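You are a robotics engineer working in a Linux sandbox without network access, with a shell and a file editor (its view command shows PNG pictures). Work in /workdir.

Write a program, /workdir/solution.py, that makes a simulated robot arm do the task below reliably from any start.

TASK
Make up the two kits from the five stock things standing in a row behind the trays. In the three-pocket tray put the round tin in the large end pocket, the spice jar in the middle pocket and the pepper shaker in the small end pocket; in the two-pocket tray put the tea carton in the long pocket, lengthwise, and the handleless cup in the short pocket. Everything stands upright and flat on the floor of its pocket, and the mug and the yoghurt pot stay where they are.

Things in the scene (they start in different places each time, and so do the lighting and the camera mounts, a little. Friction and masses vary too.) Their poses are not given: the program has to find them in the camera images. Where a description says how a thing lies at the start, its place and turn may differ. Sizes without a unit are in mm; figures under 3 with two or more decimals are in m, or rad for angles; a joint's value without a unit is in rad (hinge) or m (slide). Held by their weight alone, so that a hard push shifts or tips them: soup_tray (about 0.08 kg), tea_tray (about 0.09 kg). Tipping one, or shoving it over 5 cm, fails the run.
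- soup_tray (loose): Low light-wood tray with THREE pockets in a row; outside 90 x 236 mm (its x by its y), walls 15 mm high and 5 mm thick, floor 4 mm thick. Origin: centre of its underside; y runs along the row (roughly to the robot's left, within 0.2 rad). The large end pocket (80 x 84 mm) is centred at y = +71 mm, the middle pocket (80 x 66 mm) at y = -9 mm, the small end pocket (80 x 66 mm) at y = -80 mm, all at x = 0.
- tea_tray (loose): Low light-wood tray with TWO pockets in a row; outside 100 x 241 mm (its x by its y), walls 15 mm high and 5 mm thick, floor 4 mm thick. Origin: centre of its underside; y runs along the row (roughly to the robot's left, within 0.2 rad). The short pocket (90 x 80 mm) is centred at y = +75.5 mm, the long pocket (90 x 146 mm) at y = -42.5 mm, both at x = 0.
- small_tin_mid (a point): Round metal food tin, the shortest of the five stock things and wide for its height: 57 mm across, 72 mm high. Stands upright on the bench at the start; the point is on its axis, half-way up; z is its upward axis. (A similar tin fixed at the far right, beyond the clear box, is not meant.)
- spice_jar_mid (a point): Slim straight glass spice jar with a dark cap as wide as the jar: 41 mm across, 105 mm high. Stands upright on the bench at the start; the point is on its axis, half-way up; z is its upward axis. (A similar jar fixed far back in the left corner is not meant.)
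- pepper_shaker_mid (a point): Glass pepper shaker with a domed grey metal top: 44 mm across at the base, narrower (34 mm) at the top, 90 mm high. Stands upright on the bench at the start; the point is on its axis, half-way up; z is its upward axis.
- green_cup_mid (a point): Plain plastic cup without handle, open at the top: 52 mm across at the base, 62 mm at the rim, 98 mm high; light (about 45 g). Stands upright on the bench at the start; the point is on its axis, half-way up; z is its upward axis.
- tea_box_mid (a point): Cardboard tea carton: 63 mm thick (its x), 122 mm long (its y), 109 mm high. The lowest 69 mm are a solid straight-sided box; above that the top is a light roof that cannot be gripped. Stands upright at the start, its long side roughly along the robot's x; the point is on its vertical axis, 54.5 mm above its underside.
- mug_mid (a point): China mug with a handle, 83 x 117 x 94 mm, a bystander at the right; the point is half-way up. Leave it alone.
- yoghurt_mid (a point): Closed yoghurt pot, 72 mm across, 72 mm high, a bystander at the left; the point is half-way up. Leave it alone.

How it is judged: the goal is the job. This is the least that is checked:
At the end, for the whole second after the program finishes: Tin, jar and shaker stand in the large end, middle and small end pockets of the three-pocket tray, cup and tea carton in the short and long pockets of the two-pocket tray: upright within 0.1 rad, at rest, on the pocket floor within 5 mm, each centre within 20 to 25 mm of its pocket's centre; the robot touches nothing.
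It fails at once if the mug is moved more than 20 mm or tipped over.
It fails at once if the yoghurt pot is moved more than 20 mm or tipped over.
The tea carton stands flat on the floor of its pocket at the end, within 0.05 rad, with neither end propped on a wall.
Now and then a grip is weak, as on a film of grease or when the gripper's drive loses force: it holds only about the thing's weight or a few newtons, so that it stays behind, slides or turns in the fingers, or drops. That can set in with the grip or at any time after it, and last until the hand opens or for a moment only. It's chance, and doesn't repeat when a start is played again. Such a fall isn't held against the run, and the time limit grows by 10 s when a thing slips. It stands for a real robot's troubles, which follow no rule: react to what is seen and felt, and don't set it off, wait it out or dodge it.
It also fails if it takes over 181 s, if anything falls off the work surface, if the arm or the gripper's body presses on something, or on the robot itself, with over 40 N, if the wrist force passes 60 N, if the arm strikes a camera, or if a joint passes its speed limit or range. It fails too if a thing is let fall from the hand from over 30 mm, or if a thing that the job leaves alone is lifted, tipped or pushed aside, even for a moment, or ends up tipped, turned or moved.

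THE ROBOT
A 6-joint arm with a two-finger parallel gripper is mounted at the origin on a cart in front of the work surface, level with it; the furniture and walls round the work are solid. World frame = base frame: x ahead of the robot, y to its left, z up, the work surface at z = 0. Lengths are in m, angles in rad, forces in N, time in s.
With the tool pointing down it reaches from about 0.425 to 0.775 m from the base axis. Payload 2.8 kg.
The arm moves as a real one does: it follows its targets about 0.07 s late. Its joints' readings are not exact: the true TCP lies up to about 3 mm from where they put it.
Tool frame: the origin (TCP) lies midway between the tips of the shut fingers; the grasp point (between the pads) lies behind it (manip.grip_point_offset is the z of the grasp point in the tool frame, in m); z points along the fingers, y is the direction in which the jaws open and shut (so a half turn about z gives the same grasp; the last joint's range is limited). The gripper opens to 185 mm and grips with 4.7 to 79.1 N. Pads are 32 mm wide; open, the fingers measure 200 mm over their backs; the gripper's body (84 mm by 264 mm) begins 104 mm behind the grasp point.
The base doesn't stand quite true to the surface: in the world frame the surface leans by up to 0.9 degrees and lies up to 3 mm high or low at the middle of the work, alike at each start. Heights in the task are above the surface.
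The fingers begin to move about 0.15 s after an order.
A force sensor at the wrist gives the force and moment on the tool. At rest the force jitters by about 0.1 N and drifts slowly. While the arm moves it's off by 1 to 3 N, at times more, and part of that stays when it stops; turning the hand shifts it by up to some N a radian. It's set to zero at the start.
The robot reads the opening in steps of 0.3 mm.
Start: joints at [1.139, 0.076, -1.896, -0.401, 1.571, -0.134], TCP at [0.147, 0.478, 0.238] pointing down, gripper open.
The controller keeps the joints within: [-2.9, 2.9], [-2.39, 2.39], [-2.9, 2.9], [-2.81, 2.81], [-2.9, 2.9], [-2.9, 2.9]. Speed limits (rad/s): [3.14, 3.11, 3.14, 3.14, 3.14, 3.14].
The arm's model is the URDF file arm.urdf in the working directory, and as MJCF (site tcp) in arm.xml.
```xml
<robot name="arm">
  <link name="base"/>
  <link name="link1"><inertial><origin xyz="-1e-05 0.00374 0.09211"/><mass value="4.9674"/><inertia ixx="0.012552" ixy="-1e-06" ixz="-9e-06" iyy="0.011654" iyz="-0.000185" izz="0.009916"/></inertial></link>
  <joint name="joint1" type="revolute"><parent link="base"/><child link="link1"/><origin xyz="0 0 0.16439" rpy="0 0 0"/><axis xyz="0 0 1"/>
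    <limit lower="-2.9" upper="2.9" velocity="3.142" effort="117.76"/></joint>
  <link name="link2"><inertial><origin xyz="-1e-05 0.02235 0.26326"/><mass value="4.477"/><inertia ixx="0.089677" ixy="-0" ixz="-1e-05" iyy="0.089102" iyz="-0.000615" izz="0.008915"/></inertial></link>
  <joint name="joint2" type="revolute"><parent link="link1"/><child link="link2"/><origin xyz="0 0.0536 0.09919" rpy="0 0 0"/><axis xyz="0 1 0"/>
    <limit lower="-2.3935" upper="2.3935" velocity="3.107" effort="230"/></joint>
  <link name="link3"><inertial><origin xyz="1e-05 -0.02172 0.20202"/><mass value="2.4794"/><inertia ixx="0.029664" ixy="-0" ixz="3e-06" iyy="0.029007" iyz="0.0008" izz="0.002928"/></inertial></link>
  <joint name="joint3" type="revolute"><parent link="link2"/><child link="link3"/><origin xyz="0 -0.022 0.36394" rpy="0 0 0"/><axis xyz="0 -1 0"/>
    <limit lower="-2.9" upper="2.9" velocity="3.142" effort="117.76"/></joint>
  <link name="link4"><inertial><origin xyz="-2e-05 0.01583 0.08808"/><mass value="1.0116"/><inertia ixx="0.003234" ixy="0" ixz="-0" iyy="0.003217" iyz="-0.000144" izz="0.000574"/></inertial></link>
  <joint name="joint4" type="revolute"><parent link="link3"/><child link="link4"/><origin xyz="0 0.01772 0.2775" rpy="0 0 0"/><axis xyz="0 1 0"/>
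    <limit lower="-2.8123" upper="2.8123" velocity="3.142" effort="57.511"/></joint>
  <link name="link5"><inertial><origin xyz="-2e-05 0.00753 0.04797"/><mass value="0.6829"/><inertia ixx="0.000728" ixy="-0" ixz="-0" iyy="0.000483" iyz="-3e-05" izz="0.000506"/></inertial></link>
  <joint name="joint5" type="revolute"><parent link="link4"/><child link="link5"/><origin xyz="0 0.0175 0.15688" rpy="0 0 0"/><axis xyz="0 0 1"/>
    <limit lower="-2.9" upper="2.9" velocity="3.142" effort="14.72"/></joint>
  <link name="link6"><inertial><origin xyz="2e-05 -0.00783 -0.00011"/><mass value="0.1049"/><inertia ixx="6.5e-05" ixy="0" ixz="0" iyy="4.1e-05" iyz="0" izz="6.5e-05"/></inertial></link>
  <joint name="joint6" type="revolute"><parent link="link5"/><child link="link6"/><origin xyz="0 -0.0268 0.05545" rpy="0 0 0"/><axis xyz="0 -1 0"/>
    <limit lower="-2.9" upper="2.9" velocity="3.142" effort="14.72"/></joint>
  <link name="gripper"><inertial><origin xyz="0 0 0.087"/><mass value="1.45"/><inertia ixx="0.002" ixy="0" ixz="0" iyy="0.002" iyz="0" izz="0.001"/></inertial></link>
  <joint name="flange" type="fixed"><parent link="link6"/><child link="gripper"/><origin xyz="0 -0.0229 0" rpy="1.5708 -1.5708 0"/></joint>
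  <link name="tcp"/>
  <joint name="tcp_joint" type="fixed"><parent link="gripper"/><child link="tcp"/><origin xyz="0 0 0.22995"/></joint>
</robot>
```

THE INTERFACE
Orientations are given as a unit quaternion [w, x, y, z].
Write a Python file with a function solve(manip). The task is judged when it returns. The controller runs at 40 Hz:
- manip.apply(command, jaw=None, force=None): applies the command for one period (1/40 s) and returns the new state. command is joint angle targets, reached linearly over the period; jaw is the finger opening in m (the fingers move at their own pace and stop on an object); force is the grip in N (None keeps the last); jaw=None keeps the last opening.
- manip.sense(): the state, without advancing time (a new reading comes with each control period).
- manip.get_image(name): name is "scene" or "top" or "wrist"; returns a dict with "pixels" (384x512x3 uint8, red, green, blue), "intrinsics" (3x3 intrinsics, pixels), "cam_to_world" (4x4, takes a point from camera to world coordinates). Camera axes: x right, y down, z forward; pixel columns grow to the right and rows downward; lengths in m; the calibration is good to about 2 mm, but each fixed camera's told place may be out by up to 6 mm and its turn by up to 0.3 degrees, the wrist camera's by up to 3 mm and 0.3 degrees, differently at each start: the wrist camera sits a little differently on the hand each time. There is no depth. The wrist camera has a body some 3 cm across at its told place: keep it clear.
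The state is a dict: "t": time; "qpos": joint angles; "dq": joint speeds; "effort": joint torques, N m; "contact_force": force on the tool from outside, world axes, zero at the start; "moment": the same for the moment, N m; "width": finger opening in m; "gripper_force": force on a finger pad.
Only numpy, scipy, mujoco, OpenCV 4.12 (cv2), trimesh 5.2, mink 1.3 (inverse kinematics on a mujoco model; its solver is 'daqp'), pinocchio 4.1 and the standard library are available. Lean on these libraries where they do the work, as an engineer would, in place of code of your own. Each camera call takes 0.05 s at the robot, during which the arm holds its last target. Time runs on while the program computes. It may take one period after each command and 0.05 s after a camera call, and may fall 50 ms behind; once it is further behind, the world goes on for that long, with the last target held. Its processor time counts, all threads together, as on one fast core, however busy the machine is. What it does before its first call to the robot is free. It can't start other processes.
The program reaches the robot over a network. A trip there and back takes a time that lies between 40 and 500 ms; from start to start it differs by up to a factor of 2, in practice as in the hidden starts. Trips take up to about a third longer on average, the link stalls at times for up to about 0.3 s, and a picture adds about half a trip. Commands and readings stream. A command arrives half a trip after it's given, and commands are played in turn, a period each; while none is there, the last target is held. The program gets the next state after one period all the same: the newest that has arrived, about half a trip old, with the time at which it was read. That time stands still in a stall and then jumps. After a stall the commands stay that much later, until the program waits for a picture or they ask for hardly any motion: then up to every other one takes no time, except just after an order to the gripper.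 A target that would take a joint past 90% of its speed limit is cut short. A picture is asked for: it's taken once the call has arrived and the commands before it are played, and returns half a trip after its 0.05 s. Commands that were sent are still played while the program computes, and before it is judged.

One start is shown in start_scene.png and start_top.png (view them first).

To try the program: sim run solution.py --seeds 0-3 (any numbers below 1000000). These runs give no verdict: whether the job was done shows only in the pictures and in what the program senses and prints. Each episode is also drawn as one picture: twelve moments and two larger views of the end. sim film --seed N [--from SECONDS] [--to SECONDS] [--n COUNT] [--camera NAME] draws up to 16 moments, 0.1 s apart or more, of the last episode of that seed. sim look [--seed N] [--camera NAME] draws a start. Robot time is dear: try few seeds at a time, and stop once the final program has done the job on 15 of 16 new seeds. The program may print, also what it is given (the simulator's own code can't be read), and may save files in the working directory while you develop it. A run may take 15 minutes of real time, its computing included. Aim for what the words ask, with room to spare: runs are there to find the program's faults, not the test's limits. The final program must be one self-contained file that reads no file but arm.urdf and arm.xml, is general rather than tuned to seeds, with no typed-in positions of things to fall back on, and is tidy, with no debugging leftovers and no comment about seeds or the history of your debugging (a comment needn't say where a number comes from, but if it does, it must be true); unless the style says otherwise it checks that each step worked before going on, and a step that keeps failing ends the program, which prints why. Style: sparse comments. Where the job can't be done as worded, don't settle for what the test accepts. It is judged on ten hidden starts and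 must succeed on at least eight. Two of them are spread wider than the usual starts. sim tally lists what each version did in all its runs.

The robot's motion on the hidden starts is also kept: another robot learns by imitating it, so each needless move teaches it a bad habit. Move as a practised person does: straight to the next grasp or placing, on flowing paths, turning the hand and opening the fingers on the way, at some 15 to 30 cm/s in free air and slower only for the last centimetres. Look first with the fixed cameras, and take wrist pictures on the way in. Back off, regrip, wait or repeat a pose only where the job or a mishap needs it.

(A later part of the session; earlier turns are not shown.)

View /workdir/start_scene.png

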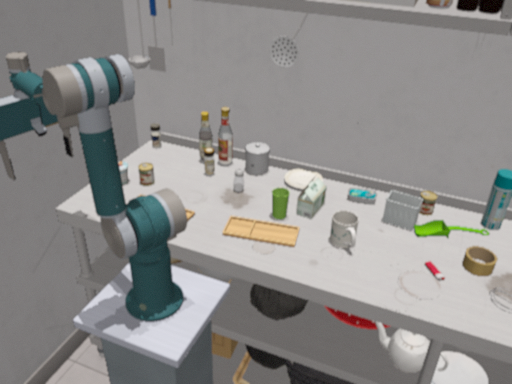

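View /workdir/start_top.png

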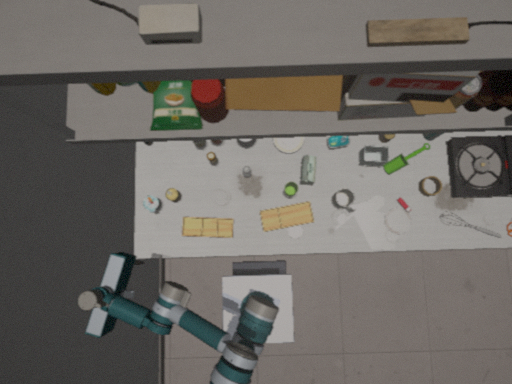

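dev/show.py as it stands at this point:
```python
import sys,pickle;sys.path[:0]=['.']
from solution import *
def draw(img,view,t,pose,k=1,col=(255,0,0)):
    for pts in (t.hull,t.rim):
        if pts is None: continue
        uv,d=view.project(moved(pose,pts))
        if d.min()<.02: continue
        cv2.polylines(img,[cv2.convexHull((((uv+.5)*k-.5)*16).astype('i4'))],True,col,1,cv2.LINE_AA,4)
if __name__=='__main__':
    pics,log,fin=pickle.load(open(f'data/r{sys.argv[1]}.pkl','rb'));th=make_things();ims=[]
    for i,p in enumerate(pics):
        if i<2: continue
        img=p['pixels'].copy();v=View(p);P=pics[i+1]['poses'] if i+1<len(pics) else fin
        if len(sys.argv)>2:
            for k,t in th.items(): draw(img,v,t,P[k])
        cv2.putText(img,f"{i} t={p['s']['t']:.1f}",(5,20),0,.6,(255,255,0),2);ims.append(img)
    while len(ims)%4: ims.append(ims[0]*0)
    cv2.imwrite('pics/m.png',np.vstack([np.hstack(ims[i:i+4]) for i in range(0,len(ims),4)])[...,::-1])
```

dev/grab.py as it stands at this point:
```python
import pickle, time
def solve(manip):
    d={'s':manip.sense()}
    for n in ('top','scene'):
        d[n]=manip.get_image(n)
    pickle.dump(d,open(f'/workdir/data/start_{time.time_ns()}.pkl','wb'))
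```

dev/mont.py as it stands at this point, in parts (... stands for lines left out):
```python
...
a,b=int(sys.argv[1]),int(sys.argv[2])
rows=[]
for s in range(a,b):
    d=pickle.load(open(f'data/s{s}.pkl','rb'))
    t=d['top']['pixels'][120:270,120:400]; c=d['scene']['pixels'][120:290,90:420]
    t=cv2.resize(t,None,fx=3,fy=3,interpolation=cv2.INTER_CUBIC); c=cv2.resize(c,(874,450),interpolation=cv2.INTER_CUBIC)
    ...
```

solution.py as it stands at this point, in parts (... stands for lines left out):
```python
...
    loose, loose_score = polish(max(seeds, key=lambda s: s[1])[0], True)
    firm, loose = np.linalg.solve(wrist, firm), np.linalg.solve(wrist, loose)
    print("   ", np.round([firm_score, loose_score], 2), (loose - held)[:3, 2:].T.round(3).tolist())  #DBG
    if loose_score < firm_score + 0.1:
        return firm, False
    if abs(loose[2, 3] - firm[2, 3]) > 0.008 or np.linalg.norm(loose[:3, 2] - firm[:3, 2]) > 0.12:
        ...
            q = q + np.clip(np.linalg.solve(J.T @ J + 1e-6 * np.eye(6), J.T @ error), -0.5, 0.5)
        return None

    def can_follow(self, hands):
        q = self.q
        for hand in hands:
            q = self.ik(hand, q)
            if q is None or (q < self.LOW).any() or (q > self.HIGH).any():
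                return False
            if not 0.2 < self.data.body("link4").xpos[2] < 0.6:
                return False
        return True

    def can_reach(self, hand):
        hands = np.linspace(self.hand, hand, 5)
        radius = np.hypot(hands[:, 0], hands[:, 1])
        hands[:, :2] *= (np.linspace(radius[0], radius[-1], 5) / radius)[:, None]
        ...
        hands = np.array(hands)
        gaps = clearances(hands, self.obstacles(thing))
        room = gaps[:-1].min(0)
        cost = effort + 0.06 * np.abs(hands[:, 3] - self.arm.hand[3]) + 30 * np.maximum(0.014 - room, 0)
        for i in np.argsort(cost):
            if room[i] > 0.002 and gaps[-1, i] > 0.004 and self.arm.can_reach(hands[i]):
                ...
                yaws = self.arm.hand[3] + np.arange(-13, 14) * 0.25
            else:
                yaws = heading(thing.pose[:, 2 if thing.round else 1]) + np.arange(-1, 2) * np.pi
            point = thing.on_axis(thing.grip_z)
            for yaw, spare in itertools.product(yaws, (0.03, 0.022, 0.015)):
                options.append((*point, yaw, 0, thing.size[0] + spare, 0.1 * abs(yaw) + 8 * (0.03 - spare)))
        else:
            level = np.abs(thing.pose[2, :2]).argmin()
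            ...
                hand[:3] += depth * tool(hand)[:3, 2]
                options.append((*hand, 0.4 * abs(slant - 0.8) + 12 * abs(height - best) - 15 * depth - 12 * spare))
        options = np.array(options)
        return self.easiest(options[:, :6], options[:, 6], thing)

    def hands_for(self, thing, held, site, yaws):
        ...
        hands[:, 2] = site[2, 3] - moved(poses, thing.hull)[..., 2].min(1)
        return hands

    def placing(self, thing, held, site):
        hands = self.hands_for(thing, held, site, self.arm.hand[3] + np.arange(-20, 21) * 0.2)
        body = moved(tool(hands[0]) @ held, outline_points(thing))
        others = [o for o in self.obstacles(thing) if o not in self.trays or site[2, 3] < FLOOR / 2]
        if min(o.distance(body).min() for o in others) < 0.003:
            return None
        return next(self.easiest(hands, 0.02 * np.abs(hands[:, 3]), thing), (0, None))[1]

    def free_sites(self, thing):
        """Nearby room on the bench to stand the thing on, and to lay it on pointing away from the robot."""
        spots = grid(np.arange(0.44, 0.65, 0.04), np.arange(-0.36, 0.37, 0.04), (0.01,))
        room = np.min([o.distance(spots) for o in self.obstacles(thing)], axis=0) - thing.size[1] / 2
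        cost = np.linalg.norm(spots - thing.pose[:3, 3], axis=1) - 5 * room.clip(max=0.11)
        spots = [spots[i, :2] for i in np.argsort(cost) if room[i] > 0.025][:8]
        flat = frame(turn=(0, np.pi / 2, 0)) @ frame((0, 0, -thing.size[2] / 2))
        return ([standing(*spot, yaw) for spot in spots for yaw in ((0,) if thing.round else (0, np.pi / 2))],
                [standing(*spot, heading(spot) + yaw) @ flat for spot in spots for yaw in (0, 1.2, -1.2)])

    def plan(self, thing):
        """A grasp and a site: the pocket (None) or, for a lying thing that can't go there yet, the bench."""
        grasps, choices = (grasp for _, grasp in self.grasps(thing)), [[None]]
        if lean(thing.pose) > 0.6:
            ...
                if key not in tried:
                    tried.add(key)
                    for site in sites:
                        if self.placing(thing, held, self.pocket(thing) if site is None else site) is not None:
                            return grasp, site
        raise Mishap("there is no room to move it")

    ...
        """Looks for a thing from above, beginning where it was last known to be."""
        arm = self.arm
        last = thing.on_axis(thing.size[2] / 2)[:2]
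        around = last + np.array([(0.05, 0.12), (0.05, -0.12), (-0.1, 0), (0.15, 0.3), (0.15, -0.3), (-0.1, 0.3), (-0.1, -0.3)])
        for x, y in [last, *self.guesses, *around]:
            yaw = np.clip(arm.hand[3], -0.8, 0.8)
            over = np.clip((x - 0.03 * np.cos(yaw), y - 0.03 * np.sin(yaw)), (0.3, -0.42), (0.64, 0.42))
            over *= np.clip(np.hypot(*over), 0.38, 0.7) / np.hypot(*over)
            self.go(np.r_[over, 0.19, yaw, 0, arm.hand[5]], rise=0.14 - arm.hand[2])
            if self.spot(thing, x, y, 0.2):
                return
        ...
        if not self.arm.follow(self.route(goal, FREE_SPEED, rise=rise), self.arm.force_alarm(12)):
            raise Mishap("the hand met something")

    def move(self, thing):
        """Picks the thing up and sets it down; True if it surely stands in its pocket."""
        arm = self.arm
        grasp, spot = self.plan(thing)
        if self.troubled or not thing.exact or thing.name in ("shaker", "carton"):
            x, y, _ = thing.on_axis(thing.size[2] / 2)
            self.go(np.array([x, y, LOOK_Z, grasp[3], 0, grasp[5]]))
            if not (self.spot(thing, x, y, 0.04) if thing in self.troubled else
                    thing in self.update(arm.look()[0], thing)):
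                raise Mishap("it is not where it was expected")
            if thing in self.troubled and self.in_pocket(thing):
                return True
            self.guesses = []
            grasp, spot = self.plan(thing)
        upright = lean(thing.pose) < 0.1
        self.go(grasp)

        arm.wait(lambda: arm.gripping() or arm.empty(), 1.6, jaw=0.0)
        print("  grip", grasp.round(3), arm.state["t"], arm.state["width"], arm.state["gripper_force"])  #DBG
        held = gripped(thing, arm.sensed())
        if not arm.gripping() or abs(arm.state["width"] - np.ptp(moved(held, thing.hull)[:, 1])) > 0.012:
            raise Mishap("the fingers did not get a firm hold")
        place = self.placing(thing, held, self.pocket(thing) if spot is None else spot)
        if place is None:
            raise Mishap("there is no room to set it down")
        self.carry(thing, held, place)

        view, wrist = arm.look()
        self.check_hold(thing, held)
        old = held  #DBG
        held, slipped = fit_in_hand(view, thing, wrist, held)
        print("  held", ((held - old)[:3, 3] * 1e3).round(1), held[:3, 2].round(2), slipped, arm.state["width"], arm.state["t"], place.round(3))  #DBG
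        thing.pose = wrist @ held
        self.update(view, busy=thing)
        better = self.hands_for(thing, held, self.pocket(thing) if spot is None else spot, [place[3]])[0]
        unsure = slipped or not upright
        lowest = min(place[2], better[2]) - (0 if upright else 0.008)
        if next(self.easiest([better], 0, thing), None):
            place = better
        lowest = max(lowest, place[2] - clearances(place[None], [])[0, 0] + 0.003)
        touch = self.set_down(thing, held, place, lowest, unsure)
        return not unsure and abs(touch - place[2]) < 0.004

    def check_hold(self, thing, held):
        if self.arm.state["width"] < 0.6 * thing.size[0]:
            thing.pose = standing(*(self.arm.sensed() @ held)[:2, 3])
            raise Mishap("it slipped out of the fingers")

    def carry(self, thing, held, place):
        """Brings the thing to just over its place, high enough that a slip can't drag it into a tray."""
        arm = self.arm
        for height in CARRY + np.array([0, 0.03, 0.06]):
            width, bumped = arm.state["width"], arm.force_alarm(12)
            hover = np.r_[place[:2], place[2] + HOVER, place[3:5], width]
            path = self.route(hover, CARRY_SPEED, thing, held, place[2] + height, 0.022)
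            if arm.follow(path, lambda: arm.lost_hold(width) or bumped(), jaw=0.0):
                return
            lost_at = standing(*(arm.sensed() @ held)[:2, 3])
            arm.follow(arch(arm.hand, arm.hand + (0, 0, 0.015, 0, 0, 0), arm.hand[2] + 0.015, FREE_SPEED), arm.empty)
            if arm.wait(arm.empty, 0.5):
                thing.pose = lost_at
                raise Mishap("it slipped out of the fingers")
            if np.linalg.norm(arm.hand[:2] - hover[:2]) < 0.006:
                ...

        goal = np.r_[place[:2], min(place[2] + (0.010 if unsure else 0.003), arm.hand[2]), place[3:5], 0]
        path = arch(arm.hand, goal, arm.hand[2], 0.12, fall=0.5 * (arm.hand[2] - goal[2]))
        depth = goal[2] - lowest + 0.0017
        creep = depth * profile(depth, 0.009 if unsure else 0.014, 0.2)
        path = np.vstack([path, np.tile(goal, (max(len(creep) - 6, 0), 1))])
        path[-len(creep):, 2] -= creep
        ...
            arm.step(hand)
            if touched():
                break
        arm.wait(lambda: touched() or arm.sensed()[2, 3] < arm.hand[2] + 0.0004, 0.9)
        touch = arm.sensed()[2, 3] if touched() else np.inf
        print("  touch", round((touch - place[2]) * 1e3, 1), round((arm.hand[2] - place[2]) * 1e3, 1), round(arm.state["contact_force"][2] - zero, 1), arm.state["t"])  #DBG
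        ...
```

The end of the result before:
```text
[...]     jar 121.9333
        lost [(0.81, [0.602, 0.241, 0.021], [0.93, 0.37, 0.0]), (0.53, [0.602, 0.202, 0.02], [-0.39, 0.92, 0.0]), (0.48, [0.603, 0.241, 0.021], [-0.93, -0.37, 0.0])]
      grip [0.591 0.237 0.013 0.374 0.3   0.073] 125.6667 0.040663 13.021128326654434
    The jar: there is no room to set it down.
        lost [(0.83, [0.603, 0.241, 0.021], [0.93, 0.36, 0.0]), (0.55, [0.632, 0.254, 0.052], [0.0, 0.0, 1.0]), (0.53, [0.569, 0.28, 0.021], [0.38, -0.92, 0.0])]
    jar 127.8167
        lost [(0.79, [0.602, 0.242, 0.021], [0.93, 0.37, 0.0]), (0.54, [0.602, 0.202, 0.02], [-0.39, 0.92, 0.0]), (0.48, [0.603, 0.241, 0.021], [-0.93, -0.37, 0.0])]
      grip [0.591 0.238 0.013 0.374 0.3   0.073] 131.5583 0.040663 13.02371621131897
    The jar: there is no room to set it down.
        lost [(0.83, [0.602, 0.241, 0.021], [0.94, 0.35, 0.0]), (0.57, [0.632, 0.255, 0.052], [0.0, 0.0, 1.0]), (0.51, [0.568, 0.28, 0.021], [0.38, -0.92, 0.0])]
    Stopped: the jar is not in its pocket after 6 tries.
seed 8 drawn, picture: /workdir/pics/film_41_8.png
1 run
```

```bash
cd /workdir; python dev/show.py 8 o; python - <<'E'
import cv2
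i=cv2.imread('pics/m.png');cv2.imwrite('pics/m.png',i[:384*3])
E
```

View /workdir/pics/m.png

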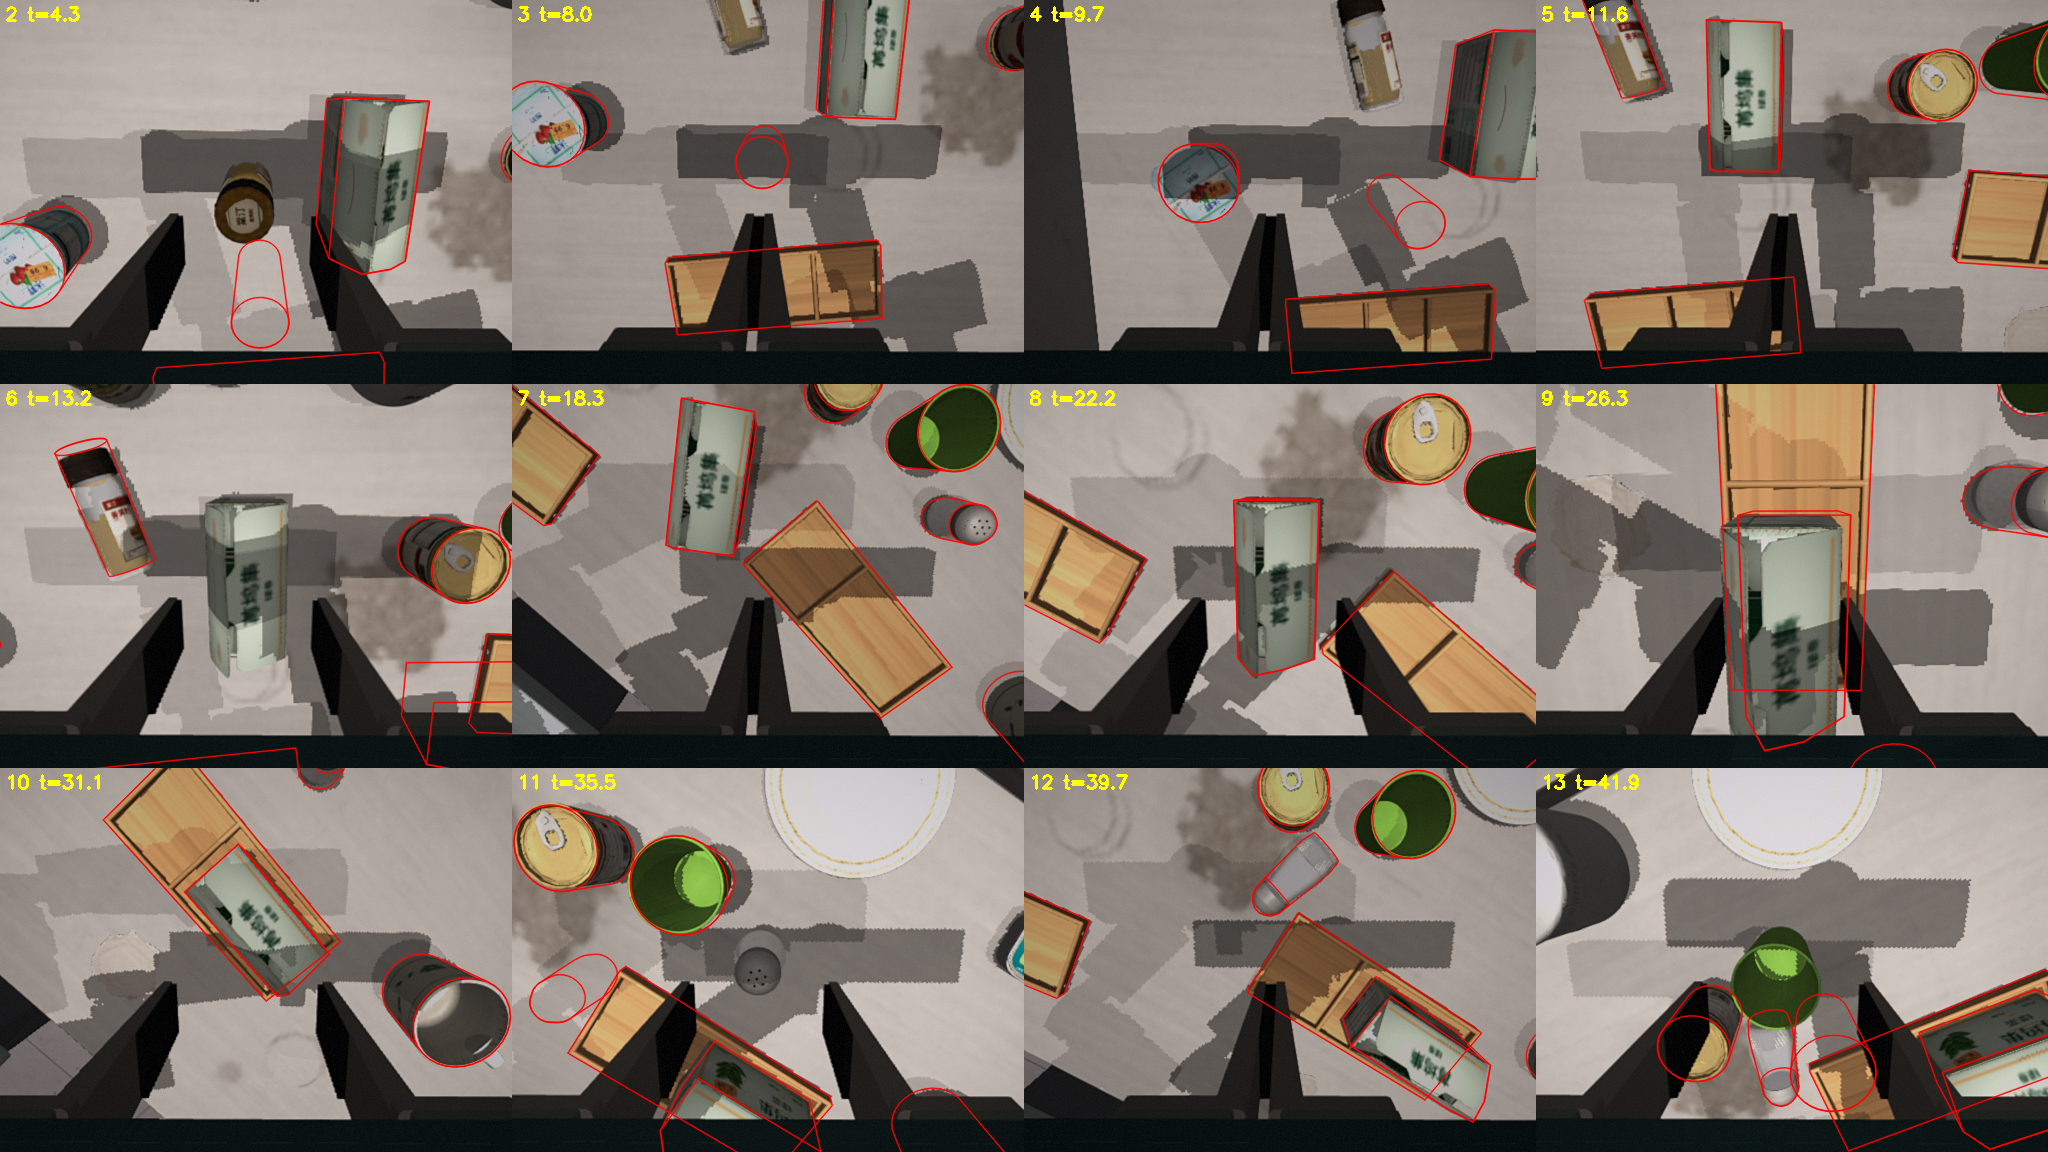

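```bash
cd /workdir; export OMP_NUM_THREADS=1; python - <<'E'
s=open('solution.py').read()
def rep(a,b):
    global s
    assert s.count(a)==1,(s.count(a),a)
    s=s.replace(a,b)
rep('''    def can_follow(self, hands):
        q = self.q
        for hand in hands:
            q = self.ik(hand, q)
            if q is None or (q < self.LOW).any() or (q > self.HIGH).any():
                return False
            if not 0.2 < self.data.body("link4").xpos[2] < 0.6:
                return False
        return True
''','''    def can_follow(self, hands, q=None):
        q = self.q if q is None else q
        for hand in hands:
            q = self.ik(hand, q)
            if q is None or (q < self.LOW).any() or (q > self.HIGH).any():
                return False
            if not 0.2 < self.data.body("link4").xpos[2] < 0.6:
                return False
        return True
''')
a=s.index("        hands = np.linspace(self.hand, hand, 5)");b=s.index("    def step(")
s=s[:a]+'''        bearing = heading(hand)
        upright = np.r_[hand[:4], 0, 0]
        q = self.ik(upright, np.array([bearing, 0.55, -2.15, -1.15, np.pi / 2, bearing - hand[3]]))
        if q is not None and hand[4]:
            q = self.ik((upright + hand) / 2, q)
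        return q is not None and self.can_follow([hand], q)

'''+s[b:]
rep("loose_score < firm_score + 0.1:","loose_score < firm_score + (0.1 if thing.round else 0.18):")
rep('''            point = thing.on_axis(thing.grip_z)
            for yaw, spare in itertools.product(yaws, (0.03, 0.022, 0.015)):
                options.append((*point, yaw, 0, thing.size[0] + spare, 0.1 * abs(yaw) + 8 * (0.03 - spare)))''',
'''            shifts = (0,) if thing.round else (0, -0.012, 0.012, -0.024, 0.024)
            for yaw, shift, spare in itertools.product(yaws, shifts, (0.03, 0.022, 0.016, 0.011)):
                point = thing.pose[:3] @ (0, shift, thing.grip_z, 1)
                effort = 0.1 * abs(yaw) + 12 * abs(shift) + 400 * (0.03 - spare) ** 2 + 4 * (0.03 - spare)
                options.append((*point, yaw, 0, thing.size[0] + spare, effort))''')
rep("for yaw in (0, 1.2, -1.2)])","for yaw in (1.2, -1.2, 0)])")
rep("Nearby room on the bench to stand the thing on, and to lay it on pointing away from the robot.","Nearby room on the bench: sites to stand the thing on, and sites to lay it on.")
rep("np.arange(0.44, 0.65, 0.04)","np.arange(0.44, 0.61, 0.04)")
rep('''        """A grasp and a site: the pocket (None) or, for a lying thing that can't go there yet, the bench."""''',
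'''        """A grasp, a placing and its site: the pocket (None), or the bench if the thing can't go there yet."""''')
rep('''                        if self.placing(thing, held, self.pocket(thing) if site is None else site) is not None:
                            return grasp, site''','''                        place = self.placing(thing, held, self.pocket(thing) if site is None else site, grasp[3])
                        if place is not None:
                            return grasp, place, site''')
rep('''    def placing(self, thing, held, site):
        hands = self.hands_for(thing, held, site, self.arm.hand[3] + np.arange(-20, 21) * 0.2)''','''    def placing(self, thing, held, site, yaw):
        hands = self.hands_for(thing, held, site, yaw + np.arange(-20, 21) * 0.2)''')
rep("self.easiest(hands, 0.02 * np.abs(hands[:, 3]), thing)","self.easiest(hands, 0.02 * np.abs(hands[:, 3]) + 0.06 * np.abs(hands[:, 3] - yaw), thing)")
rep("cost = effort + 0.06 * np.abs(hands[:, 3] - self.arm.hand[3]) + 30","cost = effort + 30")
rep("return self.easiest(options[:, :6], options[:, 6], thing)","return self.easiest(options[:, :6], options[:, 6] + 0.06 * np.abs(options[:, 3] - self.arm.hand[3]), thing)")
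rep("            over = np.clip((x - 0.03 * np.cos(yaw), y - 0.03 * np.sin(yaw)), (0.3, -0.42), (0.64, 0.42))","            over = np.clip((x, y), (0.3, -0.42), (0.64, 0.42))")
rep("            yaw = np.clip(arm.hand[3], -0.8, 0.8)\n","")
rep("np.r_[over, 0.19, yaw, 0,","np.r_[over, 0.19, np.clip(arm.hand[3], -0.8, 0.8), 0,")
rep("[(0.05, 0.12), (0.05, -0.12), (-0.1, 0),","[(0.08, 0.1), (0.08, -0.1), (-0.1, 0),")
rep('''            lost_at = standing(*(arm.sensed() @ held)[:2, 3])
''','''            felt = np.linalg.norm(path[:, :3] - arm.sensed()[:3, 3], axis=1).argmin()
''')
rep("thing.pose = lost_at","thing.pose = standing(*path[max(felt - 8, 0), :2])")
a=s.index("    def move(self");b=s.index("    def check_hold")
s=s[:a]+'''    def move(self, thing):
        """Picks the thing up and sets it down; True if it surely stands in its pocket."""
        arm = self.arm
        grasp, place, site = self.plan(thing)
        if self.troubled or not thing.exact or thing.name in ("shaker", "carton"):
            x, y, _ = thing.on_axis(thing.size[2] / 2)
            self.go(np.array([x, y, LOOK_Z, grasp[3], 0, grasp[5]]))
            if not (self.spot(thing, x, y, 0.04) if thing in self.troubled else
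                    thing in self.update(arm.look()[0], thing)):
                raise Mishap("it is not where it was expected")
            if self.in_pocket(thing):
                return True
            self.guesses = []
            grasp, place, site = self.plan(thing)

        def aim(held):
            return self.hands_for(thing, held, self.pocket(thing) if site is None else site, [place[3]])[0]

        upright = lean(thing.pose) < 0.1
        self.go(grasp)
        held = self.grip(thing)
        place = aim(held)
        self.carry(thing, held, place)

        view, wrist = arm.look()
        self.check_hold(thing, held)
        old = held  #DBG
        held, slipped = fit_in_hand(view, thing, wrist, held)
        print("  held", ((held - old)[:3, 3] * 1e3).round(1), held[:3, 2].round(2), slipped, arm.state["width"], arm.state["t"], place.round(3))  #DBG
        thing.pose = wrist @ held
        self.update(view, busy=thing)
        better = aim(held)
        lowest = min(place[2], better[2]) - (0 if upright else 0.008)
        if next(self.easiest([better], 0, thing), None):
            place = better
        unsure = slipped or not upright
        touch = self.set_down(thing, held, place, lowest, unsure)
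        return not unsure and abs(touch - place[2]) < 0.004

    def grip(self, thing):
        """Closes the fingers, anew if they lack force, and returns the thing's pose in the tool frame."""
        arm = self.arm
        for _ in range(3):
            arm.wait(lambda: arm.gripping() or arm.empty(), 1.5, jaw=0.0)
            print("  grip", arm.hand.round(3), arm.state["t"], arm.state["width"], arm.state["gripper_force"])  #DBG
            held = gripped(thing, arm.sensed())
            if abs(arm.state["width"] - np.ptp(moved(held, thing.hull)[:, 1])) > 0.012:
                break
            if arm.gripping():
                return held
            self.let_go()
        raise Mishap("the fingers did not get a firm hold")

'''+s[b:]
rep('''        depth = goal[2] - lowest + 0.0017
''','''        lowest = max(lowest, place[2] - clearances(place[None], [])[0, 0] + 0.003)
        depth = max(goal[2] - lowest, 0) + 0.0017
''')
rep("arm.hand[2] + 0.0004, 0.9)","arm.hand[2] + 0.0004, 1.3)")
open('solution.py','w').write(s)
E
for s in $(seq 24 59); do sim run dev/grab.py --seeds $s >/dev/null; mv data/start_*.pkl data/s$s.pkl; done
cat > dev/dry.py <<'E'
import sys,pickle,time;sys.path[:0]=['.','dev']
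import solution as S
from solution import *
from show import draw
_s=S.search
def spy(views,thing,rests,area,step,others=(),count=1):
    r=_s(views,thing,rests,area,step,others,max(count,2));info[thing.name]=[round(float(x[1]),2) for x in r[:2]];return r
S.search=spy
ims=[]
for s in range(int(sys.argv[1]),int(sys.argv[2])):
    d=pickle.load(open(f'data/s{s}.pkl','rb'));info={}
    class M:
        n=0;vm=0;q=d['s']['qpos']
        def sense(s): return d['s']
        def apply(s,q,**k): s.n+=1;s.vm=max(s.vm,abs(q-s.q).max()*40);s.q=q;return d['s']
    m=M();J=Job(m);A=J.arm;top=View(d['top']);g=survey(J.things,top,View(d['scene']))
    im=cv2.resize(d['top']['pixels'],None,fx=2,fy=2,interpolation=cv2.INTER_CUBIC)
    for t in J.things.values(): draw(im,top,t,t.pose,2)
    c=(top.project(np.array([[.52,0,0.]]))[0][0]*2).astype(int);im=im[c[1]-115:c[1]+115,c[0]-250:c[0]+250].copy();cv2.putText(im,str(s),(5,220),0,.7,(255,255,0),2);ims.append(im)
    todo=[J.things[k] for k in POCKETS];o=[];slow=0
    try:
      while todo:
        t0=time.time();t=J.next_thing(todo);todo.remove(t);gr,pl,_=J.plan(t)
        p=J.route(np.r_[gr[:2],LOOK_Z,gr[3:]],FREE_SPEED);slow=max(slow,time.time()-t0);A.follow(p,lambda:0)
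        gr,pl,_=J.plan(t);room=clearances(gr[None],J.obstacles(t))[:-1].min();J.go(gr);h=gripped(t,tool(gr))
        t0=time.time();p=J.route(np.r_[pl[:2],pl[2]+HOVER,pl[3:5],t.size[0]],CARRY_SPEED,t,h,pl[2]+CARRY,.022);slow=max(slow,time.time()-t0);A.follow(p,lambda:0);A.step(pl);m.vm=min(m.vm,9);t.pose=tool(pl)@h
        o.append(f'{t.name[:3]} sp{(gr[5]-t.size[0])*1e3:.0f} rm{min(room,.099)*1e3:.0f} h{(p[:,2].max()-pl[2])*1e3:.0f}')
    except Mishap as e: o.append(f'!!!!{t.name} {e}')
    print(s,info['shaker'],info['mug'],len(g),o,m.n/40,round(slow,2))
while len(ims)%4: ims.append(ims[0]*0)
cv2.imwrite(f'pics/d{sys.argv[1]}.png',np.vstack([np.hstack(ims[i:i+4]) for i in range(0,len(ims),4)])[...,::-1])
E
python dev/dry.py 0 24 > a.txt & python dev/dry.py 24 60 >b.txt; wait; cat a.txt b.txt; rm a.txt b.txt
```

View /workdir/pics/d24.png

```text
0 [1.68, 0.85] [1.48, 1.14] 0 ['cup sp30 rm61 h130', 'car sp30 rm50 h55', 'sha sp30 rm70 h55', 'tin sp30 rm47 h55', 'jar sp30 rm71 h55'] 25.45 0.33
1 [1.45, 0.98] [1.49, 0.99] 0 ['jar sp30 rm50 h55', 'tin sp30 rm54 h55', 'cup sp30 rm93 h55', 'car sp30 rm49 h55', 'sha sp30 rm24 h55'] 26.4 0.06
2 [1.41, 1.15] [1.45, 1.11] 0 ['cup sp30 rm35 h55', 'sha sp30 rm37 h55', 'car sp30 rm23 h130', 'jar sp30 rm40 h55', 'tin sp30 rm38 h130'] 30.05 0.44
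3 [1.79, 0.84] [1.5, 1.19] 0 ['tin sp30 rm13 h75', 'jar sp30 rm80 h55', 'car sp30 rm19 h55', 'sha sp30 rm33 h130', 'cup sp30 rm49 h130'] 32.125 0.43
4 [1.77, 1.09] [1.52, 1.16] 0 ['tin sp30 rm28 h55', 'car sp30 rm71 h55', 'cup sp30 rm28 h55', 'jar sp30 rm44 h55', 'sha sp30 rm36 h130'] 27.15 0.32
5 [1.76, 0.97] [1.57, 1.3] 0 ['jar sp30 rm26 h55', 'car sp30 rm50 h55', 'cup sp30 rm20 h55', 'sha sp30 rm24 h75', 'tin sp30 rm41 h55'] 26.1 0.18
6 [1.53, 0.9] [1.56, 0.98] 0 ['jar sp30 rm45 h55', 'cup sp30 rm52 h75', 'tin sp30 rm37 h130', 'sha sp30 rm32 h55', 'car sp30 rm48 h55'] 25.475 0.29
7 [1.79, 0.99] [1.57, 0.97] 0 ['cup sp30 rm67 h55', 'tin sp30 rm36 h55', 'jar sp30 rm56 h55', 'car sp30 rm15 h55', 'sha sp30 rm14 h130'] 26.075 0.38
8 [1.63, 0.82] [1.49, 1.08] 0 ['jar sp30 rm21 h55', 'car sp30 rm55 h55', 'sha sp30 rm22 h55', 'tin sp30 rm17 h130', 'cup sp30 rm56 h55'] 27.2 0.31
9 [1.63, 0.95] [1.58, 0.95] 0 ['car sp30 rm41 h55', 'sha sp30 rm44 h55', 'cup sp30 rm57 h130', 'tin sp30 rm42 h55', 'jar sp30 rm36 h55'] 25.625 0.35
10 [1.39, 0.8] [1.32, 1.03] 0 ['tin sp30 rm43 h55', 'car sp30 rm47 h55', 'jar sp30 rm19 h55', 'cup sp30 rm38 h55', 'sha sp30 rm66 h55'] 24.2 0.06
11 [1.46, 1.13] [1.49, 1.07] 0 ['car sp30 rm57 h55', 'tin sp30 rm29 h55', 'cup sp30 rm20 h55', 'jar sp30 rm50 h55', 'sha sp30 rm59 h130'] 29.225 0.34
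12 [1.72, 0.81] [1.56, 1.16] 0 ['sha sp30 rm17 h130', 'cup sp30 rm29 h55', 'car sp22 rm15 h55', 'jar sp30 rm19 h55', 'tin sp30 rm79 h55'] 29.675 0.42
13 [1.66, 0.89] [1.49, 1.07] 0 ['tin sp30 rm30 h55', 'jar sp30 rm30 h55', 'cup sp30 rm31 h130', 'car sp30 rm10 h55', 'sha sp30 rm30 h55'] 23.525 0.37
14 [1.42, 0.72] [1.34, 1.03] 0 ['tin sp30 rm17 h155', 'sha sp30 rm55 h55', 'cup sp30 rm38 h130', 'car sp30 rm79 h55', 'jar sp30 rm26 h55'] 26.275 0.28
15 [1.55, 0.72] [1.58, 1.16] 0 ['jar sp30 rm57 h55', 'sha sp30 rm34 h55', 'tin sp30 rm32 h55', 'car sp30 rm38 h130', 'cup sp30 rm51 h55'] 23.025 0.29
16 [1.63, 0.86] [1.57, 1.11] 0 ['car sp30 rm50 h55', 'sha sp30 rm14 h130', 'tin sp30 rm55 h55', 'jar sp30 rm42 h55', 'cup sp30 rm54 h75'] 26.325 0.26
17 [1.37, 1.08] [1.52, 1.11] 0 ['cup sp30 rm22 h130', 'sha sp30 rm37 h55', 'car sp30 rm42 h130', 'jar sp30 rm46 h130', 'tin sp30 rm61 h55'] 27.65 0.39
18 [1.6, 0.82] [1.43, 1.12] 0 ['cup sp30 rm31 h55', 'tin sp30 rm62 h55', 'jar sp30 rm20 h55', 'sha sp30 rm88 h130', 'car sp30 rm15 h55'] 26.275 0.3
19 [1.57, 0.84] [1.44, 1.07] 0 ['sha sp30 rm73 h55', 'car sp30 rm50 h55', 'tin sp30 rm47 h55', 'jar sp30 rm51 h55', 'cup sp30 rm38 h130'] 27.475 0.29
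20 [1.16, 1.13] [1.31, 0.94] 2 ['jar sp30 rm72 h55', 'cup sp30 rm18 h55', 'car sp30 rm54 h55', 'sha sp30 rm37 h130', 'tin sp30 rm58 h55'] 27.925 0.33
21 [1.52, 0.89] [1.61, 1.07] 0 ['car sp30 rm42 h55', 'jar sp30 rm57 h55', 'sha sp30 rm78 h55', 'tin sp30 rm7 h55', 'cup sp30 rm58 h130'] 29.85 0.29
22 [1.65, 0.88] [1.44, 1.14] 0 ['sha sp30 rm21 h55', 'jar sp30 rm66 h55', 'tin sp30 rm29 h55', 'car sp30 rm33 h55', 'cup sp30 rm20 h55'] 25.775 0.07
23 [1.42, 0.9] [1.17, 0.98] 0 ['sha sp30 rm55 h55', 'car sp30 rm50 h55', 'cup sp30 rm74 h55', 'jar sp30 rm88 h130', 'tin sp30 rm12 h55'] 27.2 0.37
24 [1.76, 1.28] [1.65, 1.15] 0 ['jar sp30 rm54 h130', 'cup sp30 rm69 h55', 'tin sp30 rm37 h55', 'sha sp30 rm13 h75', 'car sp30 rm97 h55'] 25.6 0.19
25 [1.27, 1.09] [1.26, 1.04] 2 ['cup sp30 rm73 h55', 'sha sp30 rm21 h55', 'jar sp30 rm59 h55', 'tin sp30 rm12 h55', 'car sp30 rm50 h55'] 27.525 0.06
26 [1.58, 0.99] [1.6, 1.13] 0 ['jar sp30 rm43 h55', 'sha sp30 rm62 h55', 'tin sp30 rm19 h55', 'car sp30 rm39 h55', 'cup sp30 rm51 h55'] 23.825 0.06
27 [1.61, 0.97] [1.55, 1.09] 0 ['car sp30 rm65 h55', 'sha sp30 rm41 h55', 'tin sp30 rm35 h55', 'cup sp30 rm34 h130', 'jar sp30 rm18 h130'] 27.4 0.36
28 [1.44, 1.09] [1.34, 0.95] 0 ['sha sp30 rm19 h55', 'tin sp30 rm41 h55', 'cup sp30 rm30 h55', 'car sp30 rm25 h55', 'jar sp30 rm40 h130'] 26.25 0.34
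29 [1.39, 0.81] [1.49, 1.06] 0 ['tin sp30 rm21 h55', 'car sp30 rm71 h55', 'sha sp30 rm25 h130', 'cup sp30 rm73 h55', 'jar sp30 rm61 h55'] 26.825 0.24
30 [1.49, 0.9] [1.38, 1.06] 0 ['jar sp30 rm15 h55', 'tin sp30 rm54 h55', 'cup sp30 rm22 h55', 'sha sp30 rm24 h55', 'car sp30 rm15 h55'] 23.675 0.05
31 [1.62, 1.0] [1.54, 1.04] 0 ['sha sp30 rm55 h75', 'cup sp30 rm53 h55', 'car sp30 rm30 h55', 'jar sp30 rm52 h55', 'tin sp30 rm52 h55'] 26.025 0.12
32 [1.47, 0.83] [1.51, 0.9] 0 ['sha sp30 rm47 h55', 'cup sp30 rm16 h55', 'car sp16 rm12 h55', 'jar sp30 rm51 h55', 'tin sp30 rm92 h55'] 27.525 0.06
33 [1.37, 0.9] [1.35, 0.78] 0 ['sha sp30 rm31 h55', 'car sp30 rm15 h100', 'tin sp30 rm20 h55', 'cup sp30 rm38 h130', 'jar sp30 rm44 h55'] 30.425 0.34
34 [1.57, 1.11] [1.52, 1.12] 0 ['cup sp30 rm63 h55', 'car sp30 rm50 h130', 'jar sp30 rm37 h55', 'tin sp30 rm62 h130', 'sha sp30 rm12 h100'] 28.15 0.29
35 [1.58, 0.96] [1.44, 1.19] 0 ['cup sp30 rm15 h55', 'car sp30 rm76 h55', 'tin sp30 rm62 h55', 'sha sp30 rm35 h55', 'jar sp30 rm67 h55'] 22.75 0.06
36 [1.7, 0.89] [1.52, 1.15] 0 ['jar sp30 rm46 h55', 'car sp30 rm57 h55', 'cup sp30 rm51 h55', 'sha sp30 rm20 h55', 'tin sp30 rm22 h55'] 23.95 0.06
37 [1.49, 0.82] [1.53, 0.86] 0 ['tin sp30 rm16 h55', 'car sp30 rm57 h55', 'jar sp30 rm23 h55', 'cup sp30 rm71 h130', 'sha sp30 rm19 h55'] 29.575 0.31
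38 [1.67, 0.89] [1.48, 1.11] 0 ['sha sp30 rm14 h55', 'car sp30 rm29 h130', 'tin sp30 rm14 h130', 'jar sp30 rm72 h55', 'cup sp30 rm87 h55'] 27.25 0.41
39 [1.68, 0.83] [1.5, 1.0] 0 ['car sp30 rm63 h55', 'cup sp30 rm51 h130', 'tin sp30 rm15 h55', 'jar sp30 rm51 h55', 'sha sp30 rm21 h55'] 24.825 0.31
40 [1.5, 0.82] [1.55, 1.11] 0 ['tin sp30 rm28 h130', 'car sp30 rm62 h55', 'cup sp30 rm45 h75', 'jar sp30 rm44 h55', 'sha sp30 rm62 h55'] 26.725 0.28
41 [1.69, 0.93] [1.5, 1.14] 0 ['jar sp22 rm15 h55', 'sha sp30 rm11 h55', 'car sp30 rm48 h55', 'tin sp30 rm20 h130', 'cup sp30 rm58 h55'] 26.25 0.35
42 [1.66, 1.0] [1.45, 0.94] 0 ['car sp30 rm64 h75', 'sha sp30 rm14 h55', 'jar sp30 rm57 h55', 'tin sp30 rm65 h55', 'cup sp30 rm78 h130'] 26.6 0.27
43 [1.65, 0.71] [1.49, 1.09] 0 ['tin sp30 rm16 h55', 'jar sp30 rm26 h55', 'car sp30 rm28 h55', 'cup sp30 rm70 h55', 'sha sp30 rm24 h55'] 22.5 0.06
44 [1.4, 1.18] [1.33, 0.81] 0 ['sha sp30 rm16 h55', 'tin sp30 rm39 h75', 'car sp30 rm44 h55', 'jar sp30 rm54 h155', 'cup sp30 rm59 h55'] 27.7 0.41
45 [1.25, 0.94] [1.35, 0.94] 0 ['tin sp30 rm31 h55', 'car sp30 rm51 h55', 'jar sp30 rm65 h55', 'cup sp30 rm14 h55', 'sha sp30 rm46 h55'] 26.125 0.06
46 [1.15, 0.86] [1.38, 1.01] 0 ['cup sp30 rm49 h55', 'jar sp30 rm14 h55', 'sha sp30 rm54 h55', 'car sp30 rm33 h100', 'tin sp30 rm47 h130'] 24.9 0.36
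47 [1.72, 0.79] [1.53, 1.01] 0 ['jar sp30 rm30 h55', 'cup sp30 rm13 h55', 'car sp30 rm61 h55', 'tin sp30 rm26 h130', 'sha sp30 rm6 h55'] 25.5 0.37
48 [1.41, 1.03] [1.52, 1.15] 0 ['car sp30 rm27 h130', 'cup sp30 rm33 h55', 'tin sp30 rm14 h55', 'sha sp30 rm34 h55', 'jar sp30 rm44 h130'] 27.75 0.4
49 [1.74, 1.0] [1.54, 1.11] 0 ['cup sp30 rm22 h55', 'sha sp30 rm46 h55', 'tin sp30 rm47 h55', 'jar sp30 rm44 h55', 'car sp30 rm55 h55'] 25.2 0.06
50 [1.45, 0.98] [1.33, 1.1] 0 ['cup sp30 rm29 h55', 'sha sp30 rm44 h55', 'tin sp30 rm57 h55', 'car sp30 rm42 h130', 'jar sp30 rm80 h130'] 29.3 0.44
51 [1.58, 0.91] [1.5, 1.19] 0 ['tin sp30 rm45 h55', 'sha sp30 rm24 h130', 'car sp30 rm55 h55', 'jar sp30 rm33 h130', 'cup sp30 rm45 h130'] 27.35 0.39
52 [1.15, 1.0] [1.01, 0.88] 1 ['sha sp30 rm24 h55', 'tin sp30 rm54 h55', 'cup sp30 rm58 h55', 'car sp30 rm12 h55', 'jar sp30 rm31 h55'] 25.45 0.06
53 [1.62, 0.71] [1.47, 1.08] 0 ['sha sp30 rm63 h130', 'cup sp30 rm51 h130', 'tin sp30 rm16 h130', 'car sp30 rm65 h55', 'jar sp30 rm44 h55'] 28.175 0.26
54 [1.62, 0.78] [1.53, 0.98] 0 ['cup sp30 rm46 h55', 'tin sp30 rm22 h55', 'jar sp30 rm34 h55', 'car sp30 rm32 h55', 'sha sp30 rm64 h55'] 24.475 0.06
55 [1.7, 1.18] [1.56, 1.02] 0 ['tin sp30 rm43 h55', 'sha sp30 rm28 h55', 'cup sp30 rm54 h55', 'jar sp30 rm26 h130', 'car sp30 rm38 h55'] 26.825 0.38
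56 [1.35, 1.05] [1.35, 0.96] 0 ['car sp30 rm56 h100', 'cup sp30 rm38 h75', 'sha sp30 rm64 h55', 'tin sp30 rm25 h55', 'jar sp30 rm28 h55'] 25.6 0.18
57 [1.71, 0.85] [1.46, 0.89] 0 ['tin sp30 rm21 h55', 'cup sp30 rm62 h55', 'sha sp30 rm23 h55', 'car sp22 rm13 h130', 'jar sp30 rm71 h55'] 23.5 0.26
58 [1.28, 0.8] [1.34, 1.04] 0 ['sha sp30 rm32 h130', 'jar sp30 rm58 h55', 'car sp30 rm28 h55', 'cup sp30 rm23 h55', 'tin sp30 rm51 h55'] 24.425 0.17
59 [1.55, 1.02] [1.52, 0.95] 0 ['jar sp30 rm35 h130', 'car sp30 rm49 h55', 'sha sp30 rm21 h130', 'cup sp30 rm38 h130', 'tin sp30 rm54 h55'] 30.925 0.42
```

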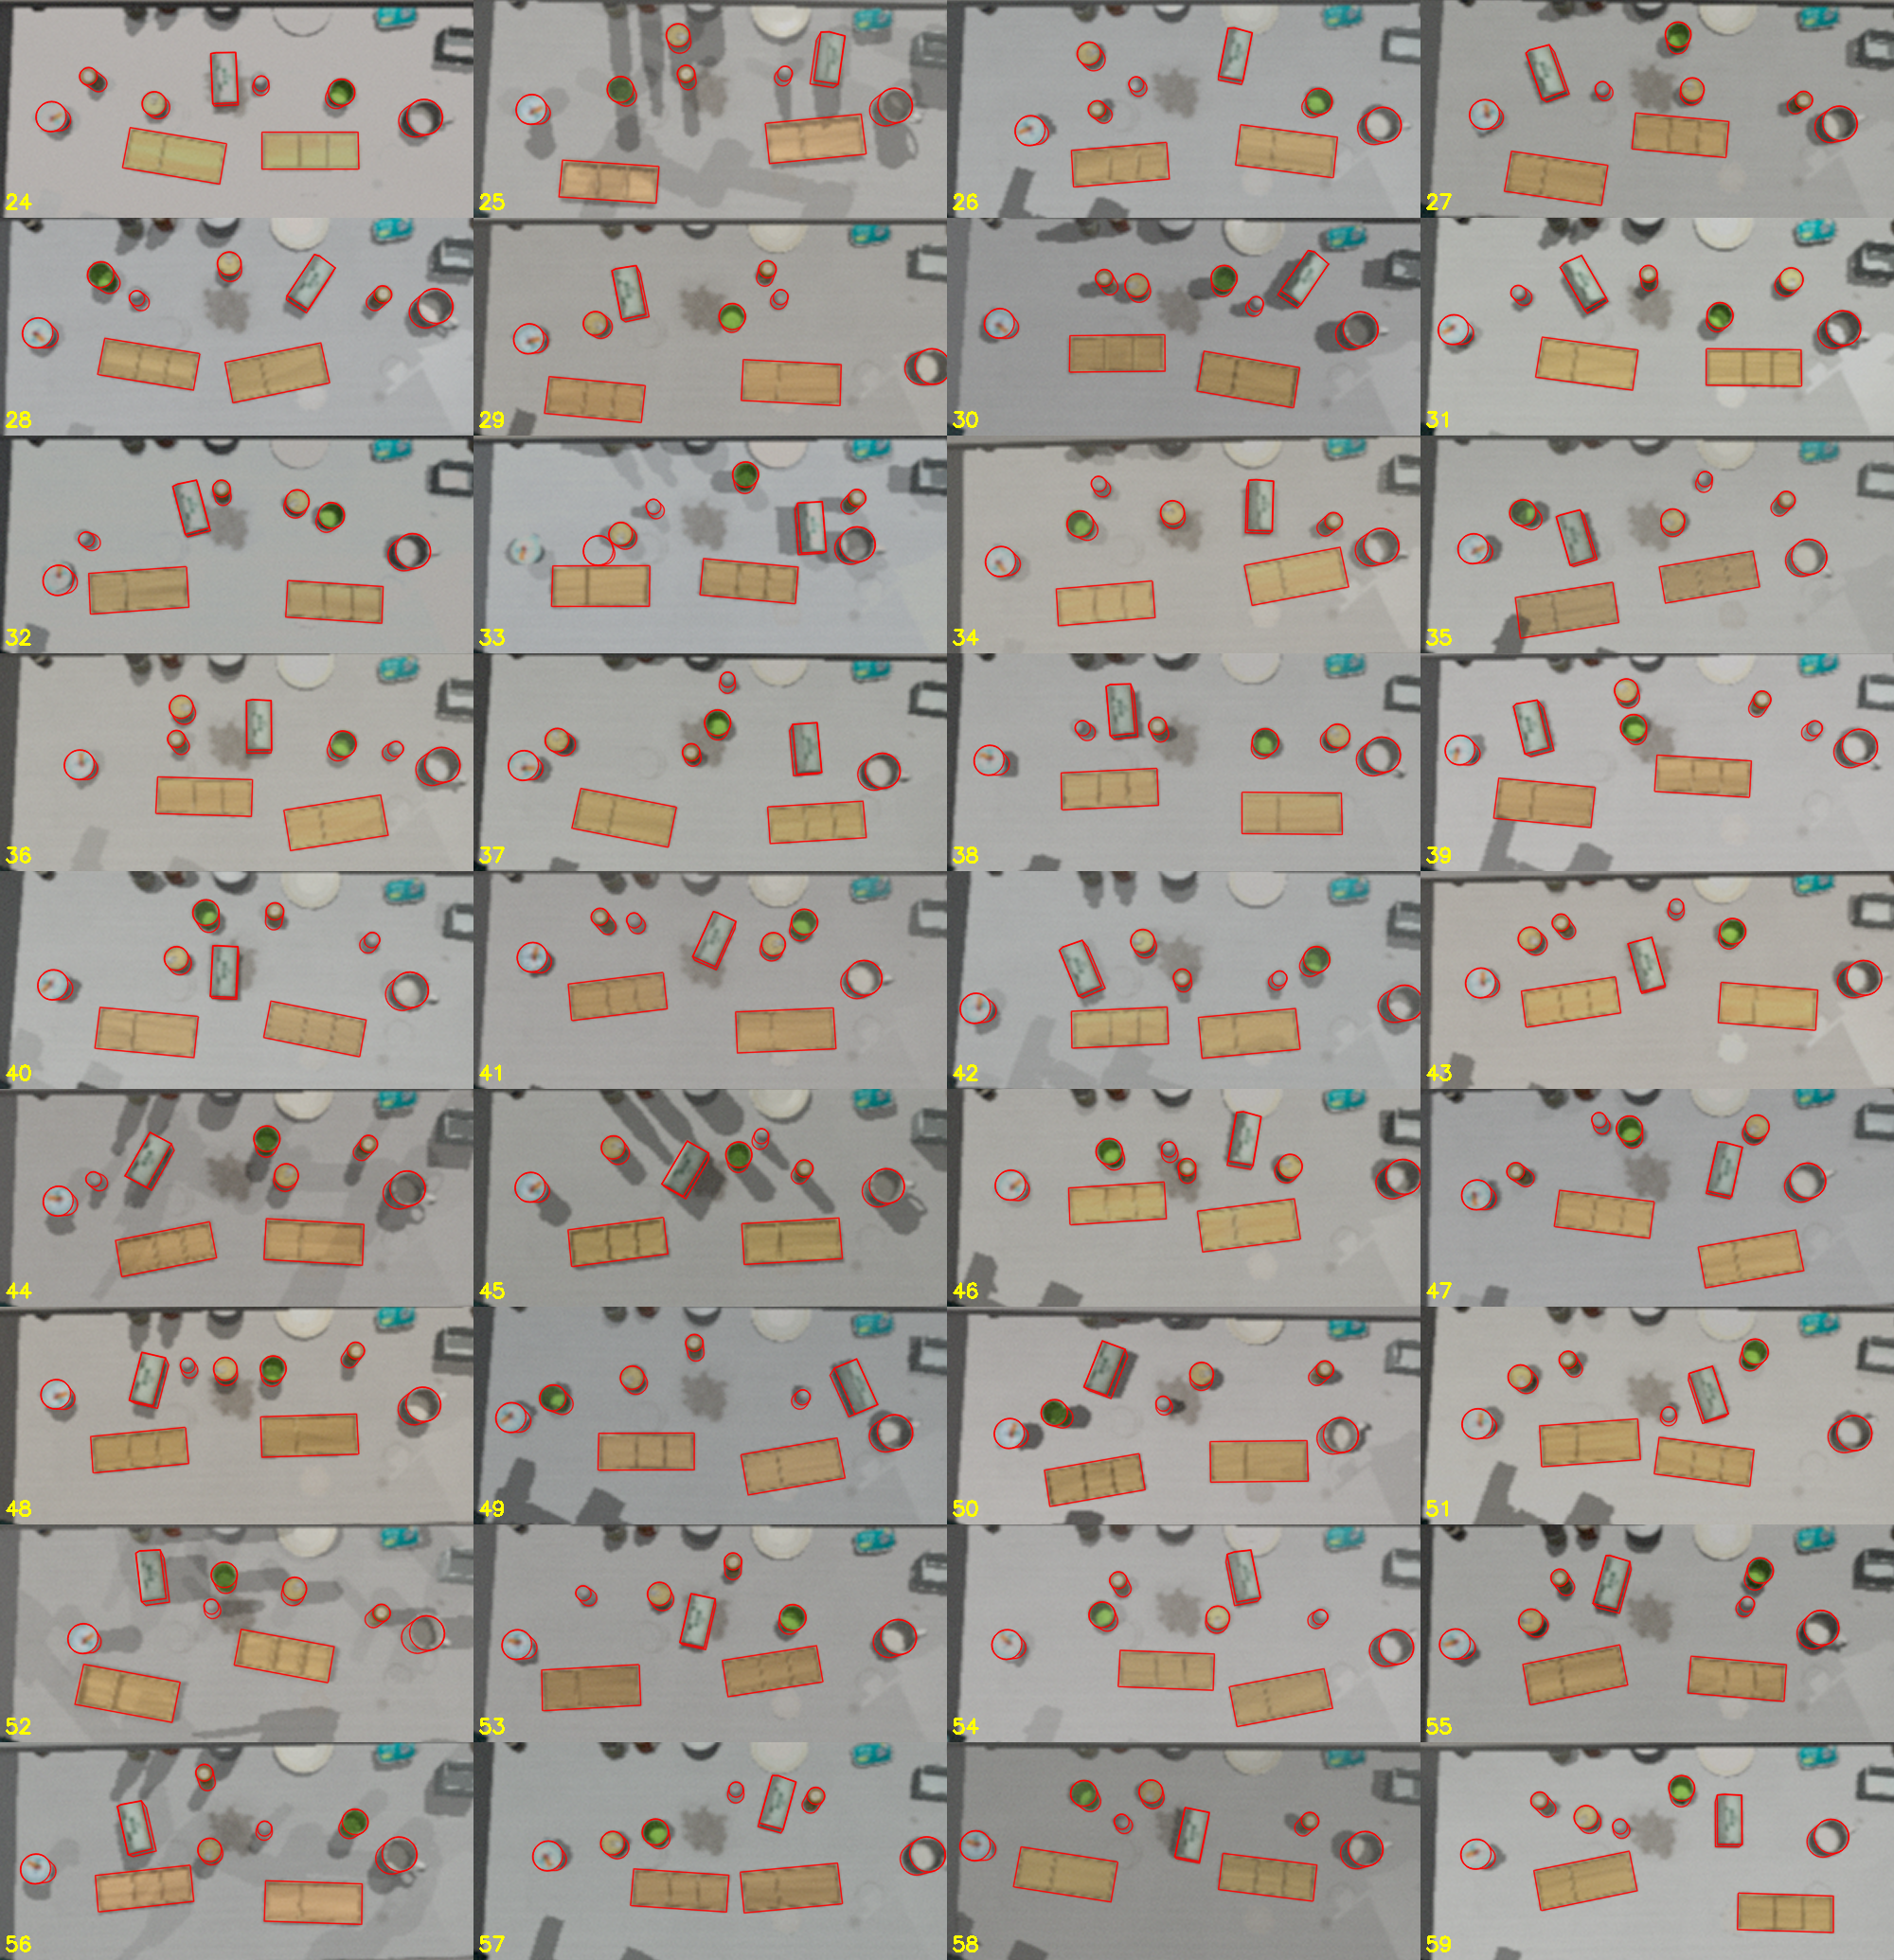

